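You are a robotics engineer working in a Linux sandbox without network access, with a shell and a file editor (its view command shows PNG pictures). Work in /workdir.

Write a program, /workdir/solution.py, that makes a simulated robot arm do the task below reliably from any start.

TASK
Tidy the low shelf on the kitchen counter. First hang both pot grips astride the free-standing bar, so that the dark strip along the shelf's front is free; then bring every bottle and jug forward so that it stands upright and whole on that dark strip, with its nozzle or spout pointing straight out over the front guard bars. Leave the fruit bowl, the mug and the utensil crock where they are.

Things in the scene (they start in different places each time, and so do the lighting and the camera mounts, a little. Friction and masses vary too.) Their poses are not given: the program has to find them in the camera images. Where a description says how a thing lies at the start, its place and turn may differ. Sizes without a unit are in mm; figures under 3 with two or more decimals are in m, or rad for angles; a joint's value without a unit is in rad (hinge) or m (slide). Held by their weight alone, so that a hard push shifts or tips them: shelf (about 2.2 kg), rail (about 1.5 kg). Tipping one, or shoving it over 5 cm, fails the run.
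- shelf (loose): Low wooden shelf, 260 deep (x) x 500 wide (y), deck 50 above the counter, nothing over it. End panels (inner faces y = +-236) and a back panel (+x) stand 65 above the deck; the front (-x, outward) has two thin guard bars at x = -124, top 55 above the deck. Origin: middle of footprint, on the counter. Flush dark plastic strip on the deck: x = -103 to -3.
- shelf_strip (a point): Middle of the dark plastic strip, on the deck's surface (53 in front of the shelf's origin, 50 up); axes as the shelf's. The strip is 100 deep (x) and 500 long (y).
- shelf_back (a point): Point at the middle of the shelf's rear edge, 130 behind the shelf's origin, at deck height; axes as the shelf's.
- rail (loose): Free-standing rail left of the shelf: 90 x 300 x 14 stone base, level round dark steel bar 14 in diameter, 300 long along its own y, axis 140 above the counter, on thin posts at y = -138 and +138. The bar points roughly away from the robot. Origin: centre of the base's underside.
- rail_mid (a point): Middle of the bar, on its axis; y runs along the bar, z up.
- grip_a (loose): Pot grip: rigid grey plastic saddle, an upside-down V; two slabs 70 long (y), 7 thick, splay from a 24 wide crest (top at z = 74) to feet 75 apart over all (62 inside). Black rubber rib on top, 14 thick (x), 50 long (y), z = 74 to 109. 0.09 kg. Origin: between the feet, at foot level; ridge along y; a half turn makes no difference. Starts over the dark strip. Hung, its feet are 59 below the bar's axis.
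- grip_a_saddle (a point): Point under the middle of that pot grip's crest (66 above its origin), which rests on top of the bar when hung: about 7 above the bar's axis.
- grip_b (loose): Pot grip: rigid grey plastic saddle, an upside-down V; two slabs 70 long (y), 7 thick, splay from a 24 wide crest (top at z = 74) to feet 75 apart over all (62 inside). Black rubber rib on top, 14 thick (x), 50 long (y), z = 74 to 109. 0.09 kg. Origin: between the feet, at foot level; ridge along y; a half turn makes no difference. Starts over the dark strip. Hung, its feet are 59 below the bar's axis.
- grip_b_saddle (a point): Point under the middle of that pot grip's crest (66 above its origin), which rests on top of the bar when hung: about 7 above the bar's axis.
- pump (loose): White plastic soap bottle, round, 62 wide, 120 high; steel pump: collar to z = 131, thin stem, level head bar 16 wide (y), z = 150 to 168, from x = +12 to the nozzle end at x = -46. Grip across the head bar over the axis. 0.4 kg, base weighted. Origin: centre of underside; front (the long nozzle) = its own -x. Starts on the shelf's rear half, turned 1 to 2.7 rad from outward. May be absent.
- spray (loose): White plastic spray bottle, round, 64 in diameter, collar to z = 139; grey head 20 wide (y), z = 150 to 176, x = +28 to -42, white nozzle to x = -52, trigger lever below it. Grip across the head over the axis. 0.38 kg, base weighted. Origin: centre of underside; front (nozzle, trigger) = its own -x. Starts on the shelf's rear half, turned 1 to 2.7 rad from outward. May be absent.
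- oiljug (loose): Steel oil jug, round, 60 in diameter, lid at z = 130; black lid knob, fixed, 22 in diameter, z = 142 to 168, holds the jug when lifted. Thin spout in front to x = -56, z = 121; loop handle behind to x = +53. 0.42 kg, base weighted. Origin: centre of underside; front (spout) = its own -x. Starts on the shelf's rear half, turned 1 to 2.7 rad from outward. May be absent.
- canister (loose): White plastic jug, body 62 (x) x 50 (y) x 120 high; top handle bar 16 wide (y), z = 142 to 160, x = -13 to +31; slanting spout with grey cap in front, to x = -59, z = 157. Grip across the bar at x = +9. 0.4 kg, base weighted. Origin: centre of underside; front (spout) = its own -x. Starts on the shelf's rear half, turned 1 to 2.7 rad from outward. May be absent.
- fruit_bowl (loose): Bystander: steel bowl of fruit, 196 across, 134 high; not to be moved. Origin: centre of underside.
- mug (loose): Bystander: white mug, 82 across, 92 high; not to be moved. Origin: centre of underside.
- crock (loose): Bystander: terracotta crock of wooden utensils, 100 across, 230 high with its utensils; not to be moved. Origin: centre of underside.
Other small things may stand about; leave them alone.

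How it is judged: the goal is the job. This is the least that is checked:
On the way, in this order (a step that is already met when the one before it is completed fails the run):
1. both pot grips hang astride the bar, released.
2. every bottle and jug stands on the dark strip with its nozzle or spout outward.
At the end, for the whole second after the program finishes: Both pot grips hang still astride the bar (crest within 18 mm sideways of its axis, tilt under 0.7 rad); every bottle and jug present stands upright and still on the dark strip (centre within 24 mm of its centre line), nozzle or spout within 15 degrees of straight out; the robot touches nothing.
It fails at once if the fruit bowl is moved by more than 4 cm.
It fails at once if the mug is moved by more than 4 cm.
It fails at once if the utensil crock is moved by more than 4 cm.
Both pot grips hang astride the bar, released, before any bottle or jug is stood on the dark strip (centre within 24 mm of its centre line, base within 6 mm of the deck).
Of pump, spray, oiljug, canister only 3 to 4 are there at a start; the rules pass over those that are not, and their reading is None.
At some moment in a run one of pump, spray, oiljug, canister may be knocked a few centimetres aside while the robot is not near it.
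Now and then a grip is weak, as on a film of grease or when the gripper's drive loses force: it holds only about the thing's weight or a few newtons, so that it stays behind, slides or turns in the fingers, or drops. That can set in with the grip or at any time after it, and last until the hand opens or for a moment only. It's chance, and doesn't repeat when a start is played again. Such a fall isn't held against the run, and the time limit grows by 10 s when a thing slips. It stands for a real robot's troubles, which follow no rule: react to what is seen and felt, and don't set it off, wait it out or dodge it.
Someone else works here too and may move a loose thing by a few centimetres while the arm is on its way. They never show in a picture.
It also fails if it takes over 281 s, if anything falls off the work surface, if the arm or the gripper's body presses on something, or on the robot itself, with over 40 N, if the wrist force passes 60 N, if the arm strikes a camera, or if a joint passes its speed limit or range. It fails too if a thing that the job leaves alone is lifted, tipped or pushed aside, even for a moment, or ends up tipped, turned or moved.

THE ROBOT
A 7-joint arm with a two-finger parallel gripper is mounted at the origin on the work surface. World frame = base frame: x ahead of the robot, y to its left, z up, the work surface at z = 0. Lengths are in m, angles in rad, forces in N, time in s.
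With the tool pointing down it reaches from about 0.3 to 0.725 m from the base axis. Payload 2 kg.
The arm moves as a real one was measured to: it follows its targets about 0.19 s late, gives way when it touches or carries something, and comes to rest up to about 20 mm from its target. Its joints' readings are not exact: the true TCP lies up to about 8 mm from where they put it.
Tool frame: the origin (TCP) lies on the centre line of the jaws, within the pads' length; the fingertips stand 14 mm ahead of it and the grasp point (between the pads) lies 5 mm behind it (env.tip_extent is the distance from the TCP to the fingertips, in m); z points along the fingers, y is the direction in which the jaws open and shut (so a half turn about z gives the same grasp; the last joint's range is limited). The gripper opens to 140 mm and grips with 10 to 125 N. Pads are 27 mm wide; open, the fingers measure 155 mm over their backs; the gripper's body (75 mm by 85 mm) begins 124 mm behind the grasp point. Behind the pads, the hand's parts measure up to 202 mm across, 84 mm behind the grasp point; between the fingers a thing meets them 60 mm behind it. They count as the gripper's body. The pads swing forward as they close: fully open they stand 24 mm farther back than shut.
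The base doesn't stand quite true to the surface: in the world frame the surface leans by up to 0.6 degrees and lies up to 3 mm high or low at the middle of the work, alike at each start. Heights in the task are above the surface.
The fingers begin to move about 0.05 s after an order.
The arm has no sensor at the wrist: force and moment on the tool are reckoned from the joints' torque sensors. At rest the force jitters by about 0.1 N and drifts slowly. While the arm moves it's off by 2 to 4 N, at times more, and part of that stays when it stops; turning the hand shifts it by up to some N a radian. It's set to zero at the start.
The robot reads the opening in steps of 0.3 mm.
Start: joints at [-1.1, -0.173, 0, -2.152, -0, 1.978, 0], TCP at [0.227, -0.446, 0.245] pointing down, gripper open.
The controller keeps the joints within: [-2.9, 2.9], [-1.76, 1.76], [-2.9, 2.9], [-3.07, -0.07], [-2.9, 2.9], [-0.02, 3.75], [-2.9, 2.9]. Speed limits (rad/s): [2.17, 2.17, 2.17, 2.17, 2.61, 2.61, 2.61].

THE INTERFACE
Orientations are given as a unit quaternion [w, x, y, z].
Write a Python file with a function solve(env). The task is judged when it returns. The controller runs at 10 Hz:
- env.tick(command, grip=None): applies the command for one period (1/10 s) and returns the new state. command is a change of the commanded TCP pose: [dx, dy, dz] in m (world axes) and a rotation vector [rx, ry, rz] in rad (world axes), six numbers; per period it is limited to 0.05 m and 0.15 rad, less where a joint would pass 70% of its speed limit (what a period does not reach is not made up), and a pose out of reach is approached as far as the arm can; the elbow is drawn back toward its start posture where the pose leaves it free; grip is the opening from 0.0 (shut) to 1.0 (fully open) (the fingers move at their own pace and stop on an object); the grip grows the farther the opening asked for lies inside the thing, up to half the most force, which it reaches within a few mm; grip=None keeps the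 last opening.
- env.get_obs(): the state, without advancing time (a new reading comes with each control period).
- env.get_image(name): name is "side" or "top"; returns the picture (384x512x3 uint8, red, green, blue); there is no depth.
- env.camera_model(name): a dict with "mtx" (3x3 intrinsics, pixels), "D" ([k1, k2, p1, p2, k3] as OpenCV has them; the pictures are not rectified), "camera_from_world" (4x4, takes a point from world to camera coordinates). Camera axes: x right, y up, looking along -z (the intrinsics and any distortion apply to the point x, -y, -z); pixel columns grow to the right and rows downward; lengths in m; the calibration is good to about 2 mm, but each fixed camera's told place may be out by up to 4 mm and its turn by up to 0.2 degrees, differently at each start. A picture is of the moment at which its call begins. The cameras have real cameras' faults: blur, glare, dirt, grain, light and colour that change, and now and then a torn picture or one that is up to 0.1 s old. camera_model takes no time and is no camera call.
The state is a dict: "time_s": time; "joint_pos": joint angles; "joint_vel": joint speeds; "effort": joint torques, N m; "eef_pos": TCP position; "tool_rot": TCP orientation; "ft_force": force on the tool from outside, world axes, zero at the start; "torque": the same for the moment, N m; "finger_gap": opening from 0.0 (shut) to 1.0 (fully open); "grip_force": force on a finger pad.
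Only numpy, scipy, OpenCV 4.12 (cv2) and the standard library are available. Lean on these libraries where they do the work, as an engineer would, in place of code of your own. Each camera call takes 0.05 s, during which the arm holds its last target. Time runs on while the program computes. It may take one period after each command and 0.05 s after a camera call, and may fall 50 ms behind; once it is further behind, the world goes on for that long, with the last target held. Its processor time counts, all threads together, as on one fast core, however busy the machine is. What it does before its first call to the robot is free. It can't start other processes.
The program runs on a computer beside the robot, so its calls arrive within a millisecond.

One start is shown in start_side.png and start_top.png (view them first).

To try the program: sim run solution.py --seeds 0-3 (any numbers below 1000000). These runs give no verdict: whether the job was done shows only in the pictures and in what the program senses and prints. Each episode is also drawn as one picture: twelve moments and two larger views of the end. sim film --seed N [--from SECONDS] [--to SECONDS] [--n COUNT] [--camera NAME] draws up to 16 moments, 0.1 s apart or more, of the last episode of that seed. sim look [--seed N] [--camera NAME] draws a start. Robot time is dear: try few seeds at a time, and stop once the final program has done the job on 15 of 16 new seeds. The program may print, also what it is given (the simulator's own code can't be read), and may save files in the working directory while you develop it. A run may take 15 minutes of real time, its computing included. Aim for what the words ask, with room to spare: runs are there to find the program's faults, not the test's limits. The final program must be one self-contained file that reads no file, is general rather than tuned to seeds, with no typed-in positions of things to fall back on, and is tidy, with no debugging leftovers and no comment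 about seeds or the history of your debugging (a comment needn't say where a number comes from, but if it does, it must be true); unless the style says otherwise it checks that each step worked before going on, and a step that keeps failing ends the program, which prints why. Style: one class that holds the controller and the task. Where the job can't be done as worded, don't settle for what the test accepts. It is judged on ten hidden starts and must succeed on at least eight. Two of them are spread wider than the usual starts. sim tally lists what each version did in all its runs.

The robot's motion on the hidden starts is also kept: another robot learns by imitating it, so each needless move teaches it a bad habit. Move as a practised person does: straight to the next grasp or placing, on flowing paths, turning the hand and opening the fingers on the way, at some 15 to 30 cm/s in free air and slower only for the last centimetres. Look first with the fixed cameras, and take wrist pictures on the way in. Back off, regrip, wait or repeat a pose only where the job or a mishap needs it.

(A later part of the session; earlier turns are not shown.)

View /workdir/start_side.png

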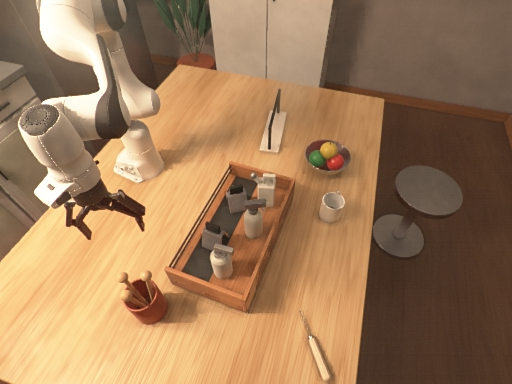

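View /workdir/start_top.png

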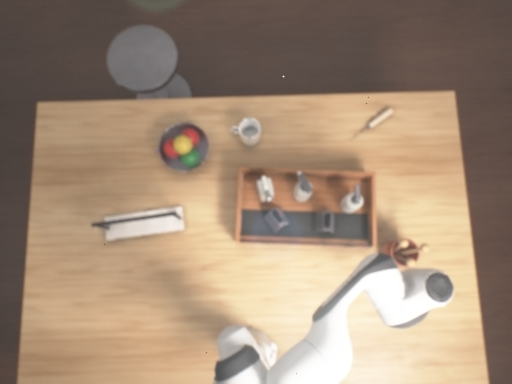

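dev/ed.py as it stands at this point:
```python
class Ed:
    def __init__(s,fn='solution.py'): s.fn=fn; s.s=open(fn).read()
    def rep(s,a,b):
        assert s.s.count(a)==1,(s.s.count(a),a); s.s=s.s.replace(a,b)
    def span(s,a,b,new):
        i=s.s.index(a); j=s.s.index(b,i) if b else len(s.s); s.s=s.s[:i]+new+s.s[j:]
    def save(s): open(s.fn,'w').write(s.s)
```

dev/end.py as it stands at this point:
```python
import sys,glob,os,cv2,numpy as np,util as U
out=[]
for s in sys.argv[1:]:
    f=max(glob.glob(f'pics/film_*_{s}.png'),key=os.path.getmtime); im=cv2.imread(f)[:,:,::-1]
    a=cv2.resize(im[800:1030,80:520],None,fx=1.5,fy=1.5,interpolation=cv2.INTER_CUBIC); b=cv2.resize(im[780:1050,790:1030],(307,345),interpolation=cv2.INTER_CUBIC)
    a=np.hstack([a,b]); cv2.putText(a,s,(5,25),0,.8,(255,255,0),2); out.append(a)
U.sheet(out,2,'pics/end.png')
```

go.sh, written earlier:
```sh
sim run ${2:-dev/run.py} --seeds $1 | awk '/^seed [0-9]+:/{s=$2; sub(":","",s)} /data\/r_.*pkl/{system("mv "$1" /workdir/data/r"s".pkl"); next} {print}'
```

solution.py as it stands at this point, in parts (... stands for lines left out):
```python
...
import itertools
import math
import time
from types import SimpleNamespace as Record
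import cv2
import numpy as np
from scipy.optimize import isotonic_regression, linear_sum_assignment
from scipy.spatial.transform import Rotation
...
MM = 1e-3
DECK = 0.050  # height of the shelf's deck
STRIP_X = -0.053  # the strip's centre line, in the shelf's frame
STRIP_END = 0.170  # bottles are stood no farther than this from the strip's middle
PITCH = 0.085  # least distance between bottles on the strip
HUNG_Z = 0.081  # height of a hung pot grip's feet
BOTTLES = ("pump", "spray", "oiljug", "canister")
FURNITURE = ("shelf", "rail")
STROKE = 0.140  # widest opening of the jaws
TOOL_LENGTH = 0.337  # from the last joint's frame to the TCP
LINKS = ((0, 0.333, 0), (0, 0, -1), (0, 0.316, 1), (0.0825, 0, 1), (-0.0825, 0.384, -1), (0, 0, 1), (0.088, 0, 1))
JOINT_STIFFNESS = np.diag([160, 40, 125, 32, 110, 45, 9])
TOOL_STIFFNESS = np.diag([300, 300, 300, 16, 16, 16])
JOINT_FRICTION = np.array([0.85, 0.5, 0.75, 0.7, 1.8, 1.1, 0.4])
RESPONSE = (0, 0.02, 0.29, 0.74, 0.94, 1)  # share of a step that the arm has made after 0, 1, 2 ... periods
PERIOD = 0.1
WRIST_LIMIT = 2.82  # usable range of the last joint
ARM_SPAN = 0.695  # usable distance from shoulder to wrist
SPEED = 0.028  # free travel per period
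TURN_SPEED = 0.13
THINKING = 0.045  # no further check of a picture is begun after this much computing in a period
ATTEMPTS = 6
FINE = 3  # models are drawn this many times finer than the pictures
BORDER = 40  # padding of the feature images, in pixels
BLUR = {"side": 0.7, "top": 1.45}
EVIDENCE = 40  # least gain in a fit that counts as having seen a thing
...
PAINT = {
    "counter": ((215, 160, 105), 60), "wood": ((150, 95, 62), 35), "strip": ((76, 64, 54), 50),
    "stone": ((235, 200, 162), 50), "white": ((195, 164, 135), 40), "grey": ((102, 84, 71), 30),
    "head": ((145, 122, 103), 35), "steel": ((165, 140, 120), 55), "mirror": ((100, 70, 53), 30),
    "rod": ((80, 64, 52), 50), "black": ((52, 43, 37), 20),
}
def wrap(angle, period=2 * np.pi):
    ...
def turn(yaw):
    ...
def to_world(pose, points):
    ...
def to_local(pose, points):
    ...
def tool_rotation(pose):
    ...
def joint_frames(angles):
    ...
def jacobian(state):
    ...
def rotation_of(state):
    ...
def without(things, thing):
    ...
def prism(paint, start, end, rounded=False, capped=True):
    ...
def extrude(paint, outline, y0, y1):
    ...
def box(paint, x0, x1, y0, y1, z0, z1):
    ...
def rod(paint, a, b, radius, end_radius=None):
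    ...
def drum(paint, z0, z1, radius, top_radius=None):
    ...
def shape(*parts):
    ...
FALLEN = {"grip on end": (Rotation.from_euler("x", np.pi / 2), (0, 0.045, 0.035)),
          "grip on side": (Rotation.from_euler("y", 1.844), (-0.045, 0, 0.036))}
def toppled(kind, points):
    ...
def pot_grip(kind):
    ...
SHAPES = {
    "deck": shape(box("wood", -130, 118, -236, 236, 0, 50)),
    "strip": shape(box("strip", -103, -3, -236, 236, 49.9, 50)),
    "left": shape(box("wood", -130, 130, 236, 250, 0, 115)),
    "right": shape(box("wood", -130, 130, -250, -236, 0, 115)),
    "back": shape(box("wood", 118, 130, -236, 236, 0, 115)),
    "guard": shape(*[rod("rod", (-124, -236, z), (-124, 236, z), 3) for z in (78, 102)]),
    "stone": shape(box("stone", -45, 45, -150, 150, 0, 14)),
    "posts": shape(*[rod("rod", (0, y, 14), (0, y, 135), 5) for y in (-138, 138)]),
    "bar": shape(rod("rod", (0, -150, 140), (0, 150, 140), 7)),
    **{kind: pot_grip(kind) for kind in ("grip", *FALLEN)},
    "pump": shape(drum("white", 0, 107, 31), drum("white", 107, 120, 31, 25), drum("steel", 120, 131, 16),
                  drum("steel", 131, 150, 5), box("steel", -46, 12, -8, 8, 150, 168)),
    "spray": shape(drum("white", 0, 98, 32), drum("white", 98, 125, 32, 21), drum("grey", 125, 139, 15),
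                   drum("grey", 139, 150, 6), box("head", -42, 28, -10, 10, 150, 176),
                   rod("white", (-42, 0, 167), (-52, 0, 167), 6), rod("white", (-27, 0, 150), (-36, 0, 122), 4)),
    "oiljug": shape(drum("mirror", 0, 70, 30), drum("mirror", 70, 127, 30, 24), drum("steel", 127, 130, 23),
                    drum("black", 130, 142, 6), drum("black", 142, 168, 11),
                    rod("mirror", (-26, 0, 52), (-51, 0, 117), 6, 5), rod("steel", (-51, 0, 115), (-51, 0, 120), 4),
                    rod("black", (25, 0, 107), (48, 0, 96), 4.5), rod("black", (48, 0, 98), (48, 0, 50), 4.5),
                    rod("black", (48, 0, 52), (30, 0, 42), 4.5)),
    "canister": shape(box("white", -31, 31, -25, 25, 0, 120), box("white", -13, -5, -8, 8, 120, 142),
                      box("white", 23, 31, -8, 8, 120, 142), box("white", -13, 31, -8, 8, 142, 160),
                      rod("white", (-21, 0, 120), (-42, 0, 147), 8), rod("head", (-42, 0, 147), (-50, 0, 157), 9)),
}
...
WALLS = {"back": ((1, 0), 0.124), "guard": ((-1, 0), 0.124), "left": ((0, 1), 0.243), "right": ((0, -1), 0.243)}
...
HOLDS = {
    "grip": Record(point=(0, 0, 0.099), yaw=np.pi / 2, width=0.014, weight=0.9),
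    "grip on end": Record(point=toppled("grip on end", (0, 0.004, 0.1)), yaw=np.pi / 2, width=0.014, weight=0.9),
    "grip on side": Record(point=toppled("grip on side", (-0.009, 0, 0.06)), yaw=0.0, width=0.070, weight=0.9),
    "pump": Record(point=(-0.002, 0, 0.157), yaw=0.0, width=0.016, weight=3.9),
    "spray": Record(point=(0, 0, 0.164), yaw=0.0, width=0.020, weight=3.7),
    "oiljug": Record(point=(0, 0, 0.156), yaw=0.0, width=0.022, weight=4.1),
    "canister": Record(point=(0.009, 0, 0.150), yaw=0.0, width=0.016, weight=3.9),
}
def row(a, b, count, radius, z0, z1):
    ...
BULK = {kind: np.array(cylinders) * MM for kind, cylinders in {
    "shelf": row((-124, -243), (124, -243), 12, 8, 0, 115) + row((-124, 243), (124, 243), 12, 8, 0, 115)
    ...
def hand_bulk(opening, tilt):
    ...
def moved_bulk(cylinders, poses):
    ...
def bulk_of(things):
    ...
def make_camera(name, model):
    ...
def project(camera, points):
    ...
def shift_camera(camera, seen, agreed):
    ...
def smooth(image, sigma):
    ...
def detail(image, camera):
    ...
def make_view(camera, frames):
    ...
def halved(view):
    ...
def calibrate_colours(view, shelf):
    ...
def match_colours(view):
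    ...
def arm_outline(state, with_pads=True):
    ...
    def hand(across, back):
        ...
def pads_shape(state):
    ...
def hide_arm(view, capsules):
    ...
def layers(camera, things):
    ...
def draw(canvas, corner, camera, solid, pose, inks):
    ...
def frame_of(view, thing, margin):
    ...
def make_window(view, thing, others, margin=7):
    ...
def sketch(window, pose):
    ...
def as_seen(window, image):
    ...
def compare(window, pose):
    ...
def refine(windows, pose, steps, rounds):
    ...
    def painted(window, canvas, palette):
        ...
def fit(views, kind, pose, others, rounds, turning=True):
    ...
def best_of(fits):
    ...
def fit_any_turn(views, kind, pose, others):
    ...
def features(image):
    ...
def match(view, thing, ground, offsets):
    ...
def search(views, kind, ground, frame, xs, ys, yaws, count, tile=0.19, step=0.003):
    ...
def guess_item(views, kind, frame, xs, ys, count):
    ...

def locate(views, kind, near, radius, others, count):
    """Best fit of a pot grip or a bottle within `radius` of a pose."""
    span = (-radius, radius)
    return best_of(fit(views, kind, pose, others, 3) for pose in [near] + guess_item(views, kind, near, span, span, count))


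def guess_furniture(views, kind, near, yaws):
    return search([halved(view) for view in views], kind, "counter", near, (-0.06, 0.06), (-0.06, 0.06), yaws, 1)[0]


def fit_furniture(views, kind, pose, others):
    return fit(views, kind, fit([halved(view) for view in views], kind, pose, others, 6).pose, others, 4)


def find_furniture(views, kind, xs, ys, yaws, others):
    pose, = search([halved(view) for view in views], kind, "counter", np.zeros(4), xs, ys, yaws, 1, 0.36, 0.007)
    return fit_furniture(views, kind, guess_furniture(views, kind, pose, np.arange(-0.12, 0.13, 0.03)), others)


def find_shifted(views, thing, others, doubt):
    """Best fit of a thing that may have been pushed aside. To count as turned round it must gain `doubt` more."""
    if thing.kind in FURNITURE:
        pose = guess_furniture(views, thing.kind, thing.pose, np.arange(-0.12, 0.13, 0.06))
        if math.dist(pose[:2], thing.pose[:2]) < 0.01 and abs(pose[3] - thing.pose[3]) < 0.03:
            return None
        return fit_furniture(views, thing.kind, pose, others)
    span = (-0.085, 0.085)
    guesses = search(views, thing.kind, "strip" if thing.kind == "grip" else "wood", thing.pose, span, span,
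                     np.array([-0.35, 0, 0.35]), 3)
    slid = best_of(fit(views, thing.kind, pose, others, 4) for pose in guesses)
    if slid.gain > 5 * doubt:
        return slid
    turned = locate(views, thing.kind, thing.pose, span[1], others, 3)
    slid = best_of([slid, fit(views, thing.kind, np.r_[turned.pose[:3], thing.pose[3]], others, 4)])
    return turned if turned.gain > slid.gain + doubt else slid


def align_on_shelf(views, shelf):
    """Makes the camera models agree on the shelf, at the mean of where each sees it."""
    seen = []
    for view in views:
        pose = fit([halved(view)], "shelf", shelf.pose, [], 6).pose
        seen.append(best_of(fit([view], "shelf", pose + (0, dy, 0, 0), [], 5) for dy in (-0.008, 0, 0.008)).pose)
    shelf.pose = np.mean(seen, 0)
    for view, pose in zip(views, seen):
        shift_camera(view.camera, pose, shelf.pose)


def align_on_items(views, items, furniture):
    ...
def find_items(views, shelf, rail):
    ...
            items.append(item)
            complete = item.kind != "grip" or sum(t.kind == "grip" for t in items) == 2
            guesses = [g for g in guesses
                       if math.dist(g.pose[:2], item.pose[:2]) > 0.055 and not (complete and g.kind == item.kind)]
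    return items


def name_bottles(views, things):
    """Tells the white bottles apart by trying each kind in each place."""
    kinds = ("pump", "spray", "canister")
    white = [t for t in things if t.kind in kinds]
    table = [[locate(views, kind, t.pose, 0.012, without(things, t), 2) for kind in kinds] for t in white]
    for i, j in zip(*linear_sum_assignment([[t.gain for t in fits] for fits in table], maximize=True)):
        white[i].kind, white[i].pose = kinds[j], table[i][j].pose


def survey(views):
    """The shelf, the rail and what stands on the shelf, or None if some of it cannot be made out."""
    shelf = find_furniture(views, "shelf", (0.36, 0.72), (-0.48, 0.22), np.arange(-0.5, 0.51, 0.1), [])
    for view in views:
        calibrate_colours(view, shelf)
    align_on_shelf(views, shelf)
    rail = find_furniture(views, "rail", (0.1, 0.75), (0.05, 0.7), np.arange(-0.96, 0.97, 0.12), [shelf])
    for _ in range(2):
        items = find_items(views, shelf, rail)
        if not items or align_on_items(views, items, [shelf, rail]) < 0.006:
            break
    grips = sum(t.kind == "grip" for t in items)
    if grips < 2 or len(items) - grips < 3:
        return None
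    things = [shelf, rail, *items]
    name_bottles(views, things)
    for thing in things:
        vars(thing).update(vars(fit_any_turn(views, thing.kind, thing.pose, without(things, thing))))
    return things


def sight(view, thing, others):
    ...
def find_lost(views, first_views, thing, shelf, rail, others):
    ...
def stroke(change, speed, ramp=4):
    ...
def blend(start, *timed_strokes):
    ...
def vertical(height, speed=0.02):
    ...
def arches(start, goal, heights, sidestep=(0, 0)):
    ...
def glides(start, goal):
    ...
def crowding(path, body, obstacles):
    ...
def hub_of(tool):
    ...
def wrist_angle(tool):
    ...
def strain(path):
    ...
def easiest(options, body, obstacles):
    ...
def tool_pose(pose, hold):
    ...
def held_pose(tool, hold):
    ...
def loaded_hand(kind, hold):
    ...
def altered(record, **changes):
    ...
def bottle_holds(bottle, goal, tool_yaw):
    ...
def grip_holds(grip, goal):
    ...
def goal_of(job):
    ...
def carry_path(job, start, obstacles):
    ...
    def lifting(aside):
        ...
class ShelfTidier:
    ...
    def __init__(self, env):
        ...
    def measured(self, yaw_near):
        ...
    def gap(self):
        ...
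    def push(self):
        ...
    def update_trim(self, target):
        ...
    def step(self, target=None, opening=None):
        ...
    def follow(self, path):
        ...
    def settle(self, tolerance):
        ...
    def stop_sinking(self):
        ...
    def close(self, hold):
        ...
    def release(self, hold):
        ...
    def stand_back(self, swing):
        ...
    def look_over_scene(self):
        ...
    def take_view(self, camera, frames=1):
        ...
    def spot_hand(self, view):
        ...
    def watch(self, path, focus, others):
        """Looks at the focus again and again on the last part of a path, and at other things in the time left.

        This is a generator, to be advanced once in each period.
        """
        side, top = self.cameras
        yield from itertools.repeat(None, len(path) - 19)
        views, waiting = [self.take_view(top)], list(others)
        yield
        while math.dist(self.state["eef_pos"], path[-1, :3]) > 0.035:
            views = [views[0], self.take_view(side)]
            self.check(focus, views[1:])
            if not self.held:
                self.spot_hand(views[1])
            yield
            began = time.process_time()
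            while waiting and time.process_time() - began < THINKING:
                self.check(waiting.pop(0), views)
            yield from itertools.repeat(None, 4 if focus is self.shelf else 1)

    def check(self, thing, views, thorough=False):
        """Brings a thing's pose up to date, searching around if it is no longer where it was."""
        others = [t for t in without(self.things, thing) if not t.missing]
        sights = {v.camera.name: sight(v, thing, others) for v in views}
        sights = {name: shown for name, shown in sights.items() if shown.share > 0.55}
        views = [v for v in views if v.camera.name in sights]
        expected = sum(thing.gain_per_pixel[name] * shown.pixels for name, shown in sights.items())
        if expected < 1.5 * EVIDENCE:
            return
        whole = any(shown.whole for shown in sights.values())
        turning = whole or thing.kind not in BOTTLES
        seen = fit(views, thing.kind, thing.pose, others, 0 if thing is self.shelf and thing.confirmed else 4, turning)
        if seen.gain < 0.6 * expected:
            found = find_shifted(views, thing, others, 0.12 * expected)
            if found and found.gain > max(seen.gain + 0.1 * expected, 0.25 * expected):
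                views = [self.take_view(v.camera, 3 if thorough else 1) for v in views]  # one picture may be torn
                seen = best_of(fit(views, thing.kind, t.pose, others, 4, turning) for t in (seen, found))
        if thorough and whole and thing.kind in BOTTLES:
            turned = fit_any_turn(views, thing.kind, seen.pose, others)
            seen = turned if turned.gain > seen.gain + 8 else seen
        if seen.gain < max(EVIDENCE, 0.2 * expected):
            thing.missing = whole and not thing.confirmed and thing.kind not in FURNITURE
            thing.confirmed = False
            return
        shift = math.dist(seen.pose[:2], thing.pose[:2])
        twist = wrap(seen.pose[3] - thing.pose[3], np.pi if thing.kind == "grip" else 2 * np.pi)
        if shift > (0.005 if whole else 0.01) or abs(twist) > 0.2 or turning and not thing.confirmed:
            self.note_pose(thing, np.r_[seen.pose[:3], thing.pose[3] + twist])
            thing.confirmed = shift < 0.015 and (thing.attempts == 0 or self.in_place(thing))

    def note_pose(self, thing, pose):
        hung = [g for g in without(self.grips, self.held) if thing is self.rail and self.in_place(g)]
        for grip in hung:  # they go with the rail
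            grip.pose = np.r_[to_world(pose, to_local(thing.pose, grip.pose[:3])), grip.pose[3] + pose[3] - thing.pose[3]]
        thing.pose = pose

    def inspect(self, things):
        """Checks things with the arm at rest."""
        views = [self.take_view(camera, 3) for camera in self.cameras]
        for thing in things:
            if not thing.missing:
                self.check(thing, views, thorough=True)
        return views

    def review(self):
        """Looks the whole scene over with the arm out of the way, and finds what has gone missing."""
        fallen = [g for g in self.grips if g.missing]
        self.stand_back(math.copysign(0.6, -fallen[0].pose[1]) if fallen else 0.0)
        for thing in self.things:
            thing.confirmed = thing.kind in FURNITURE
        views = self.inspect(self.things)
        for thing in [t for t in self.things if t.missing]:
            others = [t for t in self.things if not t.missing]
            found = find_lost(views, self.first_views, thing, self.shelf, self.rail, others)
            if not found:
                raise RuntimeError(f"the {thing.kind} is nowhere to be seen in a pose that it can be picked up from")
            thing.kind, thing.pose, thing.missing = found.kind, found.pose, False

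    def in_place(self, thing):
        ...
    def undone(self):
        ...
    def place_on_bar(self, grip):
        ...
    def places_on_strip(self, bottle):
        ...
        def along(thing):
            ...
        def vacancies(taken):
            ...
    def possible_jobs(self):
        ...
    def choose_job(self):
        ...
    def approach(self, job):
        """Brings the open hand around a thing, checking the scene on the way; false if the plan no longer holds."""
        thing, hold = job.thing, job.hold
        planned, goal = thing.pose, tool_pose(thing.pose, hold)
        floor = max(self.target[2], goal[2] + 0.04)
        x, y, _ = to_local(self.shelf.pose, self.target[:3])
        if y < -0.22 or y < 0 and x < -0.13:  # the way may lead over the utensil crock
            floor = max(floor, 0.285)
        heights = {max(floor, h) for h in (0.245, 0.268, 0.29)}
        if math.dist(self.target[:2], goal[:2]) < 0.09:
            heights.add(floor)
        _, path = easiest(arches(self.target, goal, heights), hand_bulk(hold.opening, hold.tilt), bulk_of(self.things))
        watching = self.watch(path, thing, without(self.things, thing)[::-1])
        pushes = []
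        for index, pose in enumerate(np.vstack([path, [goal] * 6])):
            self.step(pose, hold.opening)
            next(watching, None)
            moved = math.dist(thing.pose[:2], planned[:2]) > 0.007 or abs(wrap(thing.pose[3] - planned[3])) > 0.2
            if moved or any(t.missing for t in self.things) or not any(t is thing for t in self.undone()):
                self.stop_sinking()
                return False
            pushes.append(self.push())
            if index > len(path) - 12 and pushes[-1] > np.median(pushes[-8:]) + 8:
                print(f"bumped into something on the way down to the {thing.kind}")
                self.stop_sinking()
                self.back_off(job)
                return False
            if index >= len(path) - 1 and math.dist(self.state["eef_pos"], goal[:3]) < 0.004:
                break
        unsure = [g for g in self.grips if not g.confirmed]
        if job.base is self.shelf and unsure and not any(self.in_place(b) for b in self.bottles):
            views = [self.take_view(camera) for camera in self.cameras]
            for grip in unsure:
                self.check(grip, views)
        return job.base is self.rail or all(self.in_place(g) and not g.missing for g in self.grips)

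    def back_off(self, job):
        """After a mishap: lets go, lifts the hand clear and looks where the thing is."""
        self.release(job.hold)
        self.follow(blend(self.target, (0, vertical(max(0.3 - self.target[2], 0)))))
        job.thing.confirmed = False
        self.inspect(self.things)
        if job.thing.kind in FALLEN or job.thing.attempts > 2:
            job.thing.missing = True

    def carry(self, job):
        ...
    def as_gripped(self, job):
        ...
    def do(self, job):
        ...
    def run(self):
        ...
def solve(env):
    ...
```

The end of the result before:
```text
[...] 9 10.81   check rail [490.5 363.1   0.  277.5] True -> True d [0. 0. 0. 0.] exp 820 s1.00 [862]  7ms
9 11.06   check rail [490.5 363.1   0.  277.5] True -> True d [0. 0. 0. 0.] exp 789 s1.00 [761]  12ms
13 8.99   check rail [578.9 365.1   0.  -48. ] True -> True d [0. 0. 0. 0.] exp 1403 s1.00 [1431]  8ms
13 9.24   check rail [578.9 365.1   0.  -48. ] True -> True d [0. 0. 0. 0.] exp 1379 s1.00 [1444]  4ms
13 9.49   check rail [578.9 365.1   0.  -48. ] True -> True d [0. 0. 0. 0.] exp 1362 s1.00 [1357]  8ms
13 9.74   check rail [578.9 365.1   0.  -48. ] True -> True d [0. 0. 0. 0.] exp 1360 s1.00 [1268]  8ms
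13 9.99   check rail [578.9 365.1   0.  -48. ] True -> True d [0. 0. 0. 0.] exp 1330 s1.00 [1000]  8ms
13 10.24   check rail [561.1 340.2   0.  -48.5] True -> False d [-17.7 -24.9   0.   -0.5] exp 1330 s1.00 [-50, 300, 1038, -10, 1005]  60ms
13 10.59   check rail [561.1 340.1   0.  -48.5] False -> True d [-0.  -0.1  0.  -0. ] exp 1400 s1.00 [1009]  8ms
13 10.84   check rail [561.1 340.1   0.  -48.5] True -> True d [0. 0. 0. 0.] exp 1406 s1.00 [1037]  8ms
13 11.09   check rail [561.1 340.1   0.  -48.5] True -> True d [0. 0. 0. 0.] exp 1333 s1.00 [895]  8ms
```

```bash
cd /workdir; cat > dev/t4.py <<'E'
import os; os.environ['OPENBLAS_NUM_THREADS']='1'
import sys,pickle,numpy as np,cv2
sys.path.insert(0,'.'); import solution as V, util as U
from multiprocessing import Pool
np.set_printoptions(precision=1,suppress=True,linewidth=200)
def run(s):
    views,T=pickle.load(open(f'data/g{s}.pkl','rb')); sh=T[0]
    F=[V.fit(views,'shelf',np.r_[V.to_world(sh.pose,(dx,0,0)),sh.pose[3]],T[1:],6) for dx in(0,-.006,.006)]
    b=V.best_of(F); out=[]
    for v in views:   # strip edges from colour
        x,y=np.meshgrid(np.arange(-.02,.0141,.0005),np.linspace(-.17,.22,80))
        p=V.project(v.camera,V.to_world(sh.pose,np.dstack([x,y,0*x+.05]))).astype(np.float32)
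        im=cv2.remap(v.image,p,None,cv2.INTER_CUBIC); w=im[...,0]-im[...,2]
        lo,hi=w[:,:4].mean(1),w[:,-4:].mean(1); k=np.argsort(lo-hi)[:25]
        out.append(np.median([14-34.5*((w[i]-lo[i])/(hi[i]-lo[i])).mean() for i in k])+3)
    return s,V.to_local(sh.pose,b.pose[:3])[0]*1e3,b.gain-F[0].gain,*out
R=np.array(Pool(4).map(run,range(72)));print(R[(np.abs(R[:,1])>2)|(np.abs(R[:,4])>3)]);print(R.mean(0),R.std(0))
E
python3 dev/t4.py
```

```text
[[   0.    -9.  1167.6  -10.4   -5.7]
 [   9.    -0.2   41.    -0.9   -3.8]
 [  11.    -0.1   33.7   -2.2   -3.3]
 [  17.    -0.2    0.     1.4   -5. ]
 [  37.    -0.2   63.4   -0.9   -3.9]
 [  45.     0.1   74.3   -1.9   -3. ]
 [  67.    -0.1  177.3   -0.5   -3.3]
 [  69.     0.1  114.5   -3.9   -3.1]]
[35.5 -0.1 92.4 -1.5 -1.8] [ 20.8   1.1 145.    2.2   1.2]
```

```bash
cd /workdir; PYTHONPATH=dev python3 - <<'E'
from ed import Ed
e=Ed()
e.span('def guess_furniture','def fit_furniture','''def guess_furniture(views, kind, near, yaws, count):
    return search([halved(view) for view in views], kind, "counter", near, (-0.051, 0.052), (-0.051, 0.052), yaws, count)


''')
e.rep("guess_furniture(views, kind, pose, np.arange(-0.12, 0.13, 0.03)), others)","guess_furniture(views, kind, pose, np.arange(-0.12, 0.13, 0.03), 1)[0], others)")
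e.span('def find_shifted','def align_on_shelf','''def find_shifted(views, thing, others, expected):
    """Best fit of a thing that may have been pushed aside, if any; the less it has to have moved, the likelier."""
    def likelihood(found):
        turned = abs(wrap(found.pose[3] - thing.pose[3], np.pi if thing.kind == "grip" else 2 * np.pi)) > 0.7
        return found.gain - expected * (2 * math.dist(found.pose[:2], thing.pose[:2]) + 0.12 * turned)

    if thing.kind in FURNITURE:
        guesses = guess_furniture(views, thing.kind, thing.pose, np.array([-0.07, 0, 0.07]), 1 + 2 * (thing.kind == "rail"))
        if math.dist(guesses[0][:2], thing.pose[:2]) < 0.008 and abs(guesses[0][3] - thing.pose[3]) < 0.03:
            return None
        return max((fit_furniture(views, thing.kind, pose, others) for pose in guesses), key=likelihood)
    span = (-0.085, 0.085)
    if thing.pose[2] == HUNG_Z:
        guesses = search(views, "grip", "counter", thing.pose, (-0.025, 0.025), (-0.05, 0.05), np.zeros(1), 4)
    else:
        guesses = search(views, thing.kind, "strip" if thing.kind == "grip" else "wood", thing.pose, span, span,
                         np.array([-0.35, 0, 0.35]), 3)
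    fits = [fit(views, thing.kind, pose, others, 4) for pose in guesses]
    if best_of(fits).gain < 0.6 * expected and thing.pose[2] != HUNG_Z:
        turned = locate(views, thing.kind, thing.pose, span[1], others, 3)
        fits += [turned, fit(views, thing.kind, np.r_[turned.pose[:3], thing.pose[3]], others, 4)]
    free = [f for f in fits if all(math.dist(f.pose[:3], t.pose[:3]) > 0.045 for t in others if t.kind not in FURNITURE)]
    return max(free, key=likelihood, default=None)


''')
e.rep('''    name_bottles(views, things)
''','''    name_bottles(views, things)
    shelf.pose = best_of(fit(views, "shelf", shelf.pose + (dx, 0, 0, 0), things[1:], 3) for dx in (-0.006, 0, 0.006)).pose
''')
e.rep("if shown.share > 0.55}","if shown.share > (0.25 if thing is self.rail else 0.6)}")
e.span('        if seen.gain < 0.6 * expected:','        shift = math.dist(seen','''        if seen.gain < 0.6 * expected:
            found, margin = find_shifted(views, thing, others, expected), max(EVIDENCE, 0.12 * expected)
            if found and found.gain > max(seen.gain + margin, 0.25 * expected):
                views = [self.take_view(v.camera, 3 if thorough else 1) for v in views]  # one picture may be torn
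                seen, found = (fit(views, thing.kind, t.pose, others, 4, turning) for t in (seen, found))
                seen = found if found.gain > seen.gain + margin else seen
            elif seen.gain > 0:  # it is where it was, but shows less well than it did
                for name in sights:
                    thing.gain_per_pixel[name] *= 0.8
        if thorough and whole and thing.kind in BOTTLES:
            turned = fit_any_turn(views, thing.kind, seen.pose, others)
            seen = turned if turned.gain > seen.gain + 8 else seen
        if seen.gain < max(EVIDENCE, 0.2 * expected):
            thing.missing = thorough and whole and thing.kind not in FURNITURE
            thing.confirmed = False
            return
''')
e.span('    def inspect','    def review','''    def inspect(self, things, frames=3):
        """Checks things closely with the arm at rest."""
        views = [self.take_view(camera, frames) for camera in self.cameras]
        for thing in things:
            if not thing.missing:
                self.check(thing, views, thorough=True)
        return views

''')
e.rep('''        watching = self.watch(path, thing, without(self.things, thing)[::-1])
''','''        hung = [g for g in self.grips if self.in_place(g)]
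        around = self.bottles + [g for g in self.grips if not self.in_place(g)] + [self.shelf]
        watching = self.watch(path, thing, without(around, thing))
''')
e.span('        unsure = [g for','    def back_off','''        if not all(g.confirmed for g in hung):  # now that the arm is away from the rail, see that they hang
            self.inspect([self.rail, *hung], frames=1)
        return all(self.in_place(g) and not g.missing for g in hung)

''')
e.rep("if moved or any(t.missing for t in self.things) or not","if moved or not")
e.rep("path[-1, :3]) > 0.035:","path[-1, :3]) > (0.02 if focus is self.rail else 0.035):")
e.save()
E
cat > dev/drop.py <<'E'
exec(open('/workdir/dev/run.py').read())
st={'n':0,'k':0}
def HOOK(t,g):
    if t.held and t.held.kind=='grip' and st['k']<2:
        st['n']+=1
        at=(17,12)[st['k']]+int(t.shelf.pose[0]*1e3)%6
        if at<=st['n']<at+2: return .3
        if st['n']==at+2: st['n']=0; st['k']+=1; return 0.
    return g
E
bash dev/go.sh 14-17 dev/drop.py | grep -v drawn; python3 dev/end.py 14 15 16 17
```

View /workdir/pics/end.png

```text
seed 14: ran (87.15 s, 24.15 s of it while the program computed)
  peaks (forces smoothed over 0.04 s; joint_speed as a share of its limit): {'wrist_N': 22.56, 'joint_speed': 0.77}; upsets: ['canister knocked at 49.1 s']
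  printed:
    0.0 JOB grip [ -66. -172.   50.] 76deg -> [ 0. 35. 87.] tilt 0.00 slide 0 open 54
    the grip slipped out of the fingers
    11.7   check grip [-32. 155.  50.] 103deg False -> True d [ -4.3  12.3   0.  135.4] exp 314 s1.00 t1.00 [151, 251, 18, -81, 216, 253]  135ms
    11.7 JOB grip [-32. 155.  50.] 103deg -> [ 0. 35. 87.] tilt 0.00 slide 0 open 54
    the grip slipped out of the fingers
    22.1 JOB grip on side [-40. 341.   0.] 41deg -> [  0.  35. 115.] tilt 0.65 slide 0 open 110
    28.0   check grip on side [-38. 341.   0.] 42deg False -> False d [0. 0. 0. 0.] exp 91 s0.77 [-11, -30, -13, -57, -11, -24, -30, -13, -11]  92ms
    the grip on side caught on something on the way down
    36.5 JOB grip on side [20. 98. 50.] 16deg -> [  0. -76. 115.] tilt 0.65 slide 0 open 96
    bumped into something on the way down to the grip on side
    43.5   check grip [-4. 37. 81.] -0deg False -> True d [ -2.5  12.6   0.  -30.5] exp 151 s1.00 t1.00 [346]  12ms
    43.5 JOB grip on side [20. 98. 50.] 16deg -> [  0.  -63.2 115. ] tilt 0.65 slide 0 open 96
    bumped into something on the way down to the grip on side
    50.3   check canister [-79.  58.  50.] 93deg True -> False d [-30.3  27.9   0.    0. ] exp 956 s1.00 t1.00 [44, 959, 212, 570, 55, 938, 938, 904, 603]  182ms
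    53.7 JOB grip on side [20. 97. 50.] 16deg -> [  0.  -64.4 115. ] tilt 0.65 slide 0 open 96
    bumped into something on the way down to the grip on side
    63.3 JOB grip on side [20. 98. 50.] 16deg -> [  0.  -64.3 115. ] tilt 0.65 slide 0 open 96
    bumped into something on the way down to the grip on side
    73.1 JOB grip on side [20. 97. 50.] 16deg -> [  0. -64. 115.] tilt 0.65 slide 0 open 96
    bumped into something on the way down to the grip on side
    82.7 JOB grip on side [21. 97. 50.] 16deg -> [  0. -64. 115.] tilt 0.65 slide 0 open 96
    stopped: the grip on side is still not in place after 6 attempts
    END canister [-79.  58.  50.] 90deg | spray [ 72. 176.  50.] -103deg | oiljug [33. 22. 50.] -85deg | grip on side [21. 97. 50.] 16deg ? | pump [  50. -137.   50.] 128deg | grip [-4. 36. 81.] -0deg
    hand [-0.8  1.   0.5] 44 [1.5 2.4 0.7] stalls [(11.7, 3.25), (22.1, 3.12), (27.6, 0.22), (34.8, 0.4), (40.6, 0.69), (43.5, 3.08), (50.3, 1.04), (53.7, 2.96), (60.3, 0.68), (63.3, 3.07), (70.1, 0.68), (73.1, 2.97), (79.7, 0.69)]
seed 15: ran (122.3 s, 23.2 s of it while the program computed)
  peaks (forces smoothed over 0.04 s; joint_speed as a share of its limit): {'wrist_N': 7.96, 'joint_speed': 0.68}; upsets: ['oiljug knocked at 37.2 s']
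  printed:
    0.0 JOB grip [-56. -56.  50.] 21deg -> [ 0. 35. 87.] tilt 0.00 slide 0 open 54
    the grip slipped out of the fingers
    12.1 JOB grip [-61.  96.  50.] -1deg -> [ 0. 35. 87.] tilt 0.00 slide 0 open 54
    the grip slipped out of the fingers
    21.7 JOB grip [-84. 247.  50.] 91deg -> [ 0. 35. 87.] tilt 0.00 slide 0 open 54
    31.8 JOB grip on side [-11. -38.  50.] -158deg -> [  0.  -65.2 115. ] tilt 0.92 slide 0 open 96
    42.7 JOB spray [ 45. 159.  50.] 9deg -> [-53.  159.1  50. ] tilt 0.00 slide 0 open 60
    43.3   check oiljug [  71. -204.   50.] 51deg True -> False d [ 67.1 -36.8   0.   13.5] exp 755 t1.00 s1.00 [-362, 593, -156, -84, -362, 594]  104ms
    47.0  close False [-5.  45.1  2.4] gap 61.8 F 63
    no firm hold on the spray
    48.5 JOB spray [ 42. 155.  50.] 11deg -> [-53.  155.5  50. ] tilt 0.00 slide 0 open 60
    51.9  close False [-1.2 45.5  0.6] gap 61.8 F 64
    no firm hold on the spray
    53.4 JOB spray [ 41. 153.  50.] 15deg -> [-53.  152.9  50. ] tilt 0.00 slide 0 open 60
    56.8  close False [-1.2 44.8 -0.2] gap 61.8 F 64
    no firm hold on the spray
    61.0   check grip [  1. -70.  81.] 1deg False -> False d [0. 0. 0. 0.] exp 117 s1.00 t1.00 [-214, -355, -318, -353, -329] MISSING 60ms
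    61.0 JOB grip on side [  41. -178.   50.] -90deg -> [  0.  -63.9 115. ] tilt 0.65 slide 0 open 110
    70.0  close False [-33.5  78.3   8. ] gap 0.0 F 0
    no firm hold on the grip on side
    75.8 JOB grip on side [  41. -178.   50.] -90deg -> [  0.  -62.8 115. ] tilt 0.65 slide 0 open 110
    84.0  close False [-33.6  87.1  12.4] gap 0.0 F 0
    no firm hold on the grip on side
    89.8 JOB grip on side [  41. -178.   50.] -90deg -> [  0.  -62.4 115. ] tilt 0.65 slide 0 open 110
    98.2  close False [-32.6  86.1  12.4] gap 0.0 F 0
    no firm hold on the grip on side
    104.0 JOB grip on side [  41. -178.   50.] -90deg -> [  0.  -62.4 115. ] tilt 0.65 slide 0 open 110
    112.2  close False [-30.8  84.5  12.5] gap 0.0 F 0
    no firm hold on the grip on side
    118.0 JOB grip on side [  41. -178.   50.] -90deg -> [  0.  -62.4 115. ] tilt 0.65 slide 0 open 110
    stopped: the grip on side is still not in place after 6 attempts
    END oiljug [  71. -204.   50.] 51deg | pump [64.  9. 50.] -123deg | spray [ 40. 140.  50.] 13deg ? | grip [ 1. 38. 81.] 1deg | grip on side [  41. -178.   50.] -90deg ?
    hand [-5.1  0.3  0.4] 30 [1.6 2.7 0.9] stalls [(12.1, 2.97), (21.7, 2.93), (48.5, 0.64), (53.4, 0.62), (58.3, 0.61), (61.0, 3.72), (66.3, 0.23), (72.5, 0.48), (75.8, 2.87), (86.5, 0.48), (89.8, 3.08), (100.8, 0.48), (104.0, 2.87), (114.8, 0.49)]
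seed 16: ran (87.11 s, 21.46 s of it while the program computed)
  peaks (forces smoothed over 0.04 s; joint_speed as a share of its limit): {'wrist_N': 20.97, 'joint_speed': 0.72}; upsets: ['rail was moved 20 mm at 10.3 s']
  printed:
    0.0 JOB grip [-65. 132.  50.] 17deg -> [ 0. 35. 87.] tilt 0.00 slide 0 open 54
    10.4   check rail [479.8 322.2   0.  235.1] True -> False d [17.3  5.3  0.   2. ] exp 1163 s0.96 [59, 354, 1181, 336, 1128, 304, 1030, 53, 937]  79ms
    the grip slipped out of the fingers
    12.8 JOB grip [-46. -11.  50.] 134deg -> [ 0. 35. 87.] tilt 0.00 slide 0 open 54
    the grip slipped out of the fingers
    22.0 JOB grip [-44.  19.  50.] 118deg -> [ 0. 35. 87.] tilt 0.00 slide 0 open 54
    28.4  close False [-1.6 -1.   3.3] gap 0.0 F 0
    no firm hold on the grip
    29.9 JOB grip [-44.  19.  50.] 118deg -> [ 0. 35. 87.] tilt 0.00 slide 0 open 54
    32.4  close False [-2.1 -0.8  2.5] gap 0.0 F 0
    no firm hold on the grip
    36.0 JOB grip on side [-241.  408.    0.] 92deg -> [  0.  35. 115.] tilt 0.92 slide 0 open 110
    50.8 JOB grip on side [-20. -20.  50.] 119deg -> [  0.  -69.2 115. ] tilt 0.92 slide 0 open 96
    bumped into something on the way down to the grip on side
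    56.0   check pump [ 55. 158.  50.] -83deg True -> False d [ 19.8  -2.2   0.  106.7] exp 381 s1.00 t0.11 [-20, 332, 6, -41, 319, 335, 339, 273, 254]  113ms
    56.0   check grip [-1. 40. 81.] -0deg False -> True d [0.  9.9 0.  4.3] exp 293 s0.89 t1.00 [299]  8ms
    59.1 JOB grip [-44.  19.  50.] 118deg -> [  0.  -58.2  87. ] tilt 0.00 slide 0 open 54
    66.2  close False [ -1.2 127.8   7.2] gap 0.0 F 0
    no firm hold on the grip
    71.0 JOB grip [-44.  19.  50.] 118deg -> [  0.  -58.2  87. ] tilt 0.00 slide 0 open 54
    78.0  close False [ -0.5 128.4   7.3] gap 0.0 F 0
    no firm hold on the grip
    82.8 JOB grip [-44.  19.  50.] 118deg -> [  0.  -58.2  87. ] tilt 0.00 slide 0 open 54
    stopped: the grip is still not in place after 6 attempts
    END canister [35. 73. 50.] 13deg | spray [ 68. -80.  50.] -159deg | pump [ 54. 161.  50.] -86deg | grip [ 0. 42. 81.] 0deg | grip [-44.  19.  50.] 118deg ? | oiljug [ -32. -161.   50.] 46deg
    hand [-6.  -3.9 -0.4] 60 [1.6 2.2 0.7] stalls [(12.8, 3.23), (22.0, 3.01), (29.9, 0.62), (33.9, 0.62), (36.0, 2.93), (56.0, 0.89), (59.1, 3.06), (68.2, 0.72), (71.0, 3.09), (80.0, 0.71)]
seed 17: ran (69.2 s, 23.1 s of it while the program computed)
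  peaks (forces smoothed over 0.04 s; joint_speed as a share of its limit): {'wrist_N': 26.57, 'joint_speed': 0.66}; upsets: ['oiljug knocked at 41.4 s']
  printed:
    0.0 JOB grip [ -43. -175.   50.] 145deg -> [ 0. 35. 87.] tilt 0.00 slide 0 open 54
    the grip slipped out of the fingers
    11.7   check grip [-21.  25.  50.] 108deg False -> True d [   3.4   -6.6    0.  -102.9] exp 658 s1.00 t1.00 [180, 189, -46, -29, 176, 156, 189, 185, 191]  163ms
    11.7 JOB grip [-48. 103.  50.] -178deg -> [ 0. 35. 87.] tilt 0.00 slide 0 open 54
    the grip slipped out of the fingers
    22.3 JOB grip [-19.  23.  50.] 110deg -> [ 0. 35. 87.] tilt 0.00 slide 0 open 54
    32.9 JOB grip on side [-34. 327.   0.] 61deg -> [  0. -66. 115.] tilt -0.65 slide 0 open 96
    bumped into something on the way down to the grip on side
    38.0 JOB grip on side [-36. 327.   0.] 60deg -> [  0.  -65.4 115. ] tilt -0.65 slide 0 open 96
    42.2   check oiljug [ -0. 177.  50.] -122deg True -> False d [-55.    7.9   0.   20.9] exp 271 t1.00 s1.00 [-105, 388, -159, -114, -85, 300]  122ms
    bumped into something on the way down to the grip on side
    46.7 JOB grip on side [-35. 324.   0.] 62deg -> [  0.  -65.4 115. ] tilt -0.65 slide 0 open 96
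    bumped into something on the way down to the grip on side
    55.6 JOB grip on side [-36. 325.   0.] 61deg -> [  0.  -65.6 115. ] tilt -0.65 slide 0 open 96
    bumped into something on the way down to the grip on side
    64.4 JOB grip on side [-37. 326.   0.] 61deg -> [  0.  -66.4 115. ] tilt -0.65 slide 0 open 96
    stopped: the grip on side is still not in place after 6 attempts
    END canister [ 38. -87.  50.] -147deg | grip [ 1. 34. 81.] -178deg | spray [  72. -171.   50.] -149deg | pump [70. 56. 50.] 115deg | grip on side [-37. 326.   0.] 61deg ? | oiljug [ -0. 177.  50.] -123deg
    hand [-2.7  3.3  1.6] 39 [1.2 1.9 0.5] stalls [(11.7, 3.49), (22.3, 3.25), (35.9, 0.77), (38.0, 3.03), (44.5, 0.73), (46.7, 3.4), (53.5, 0.72), (55.6, 3.23), (62.2, 0.76)]
4 run
```

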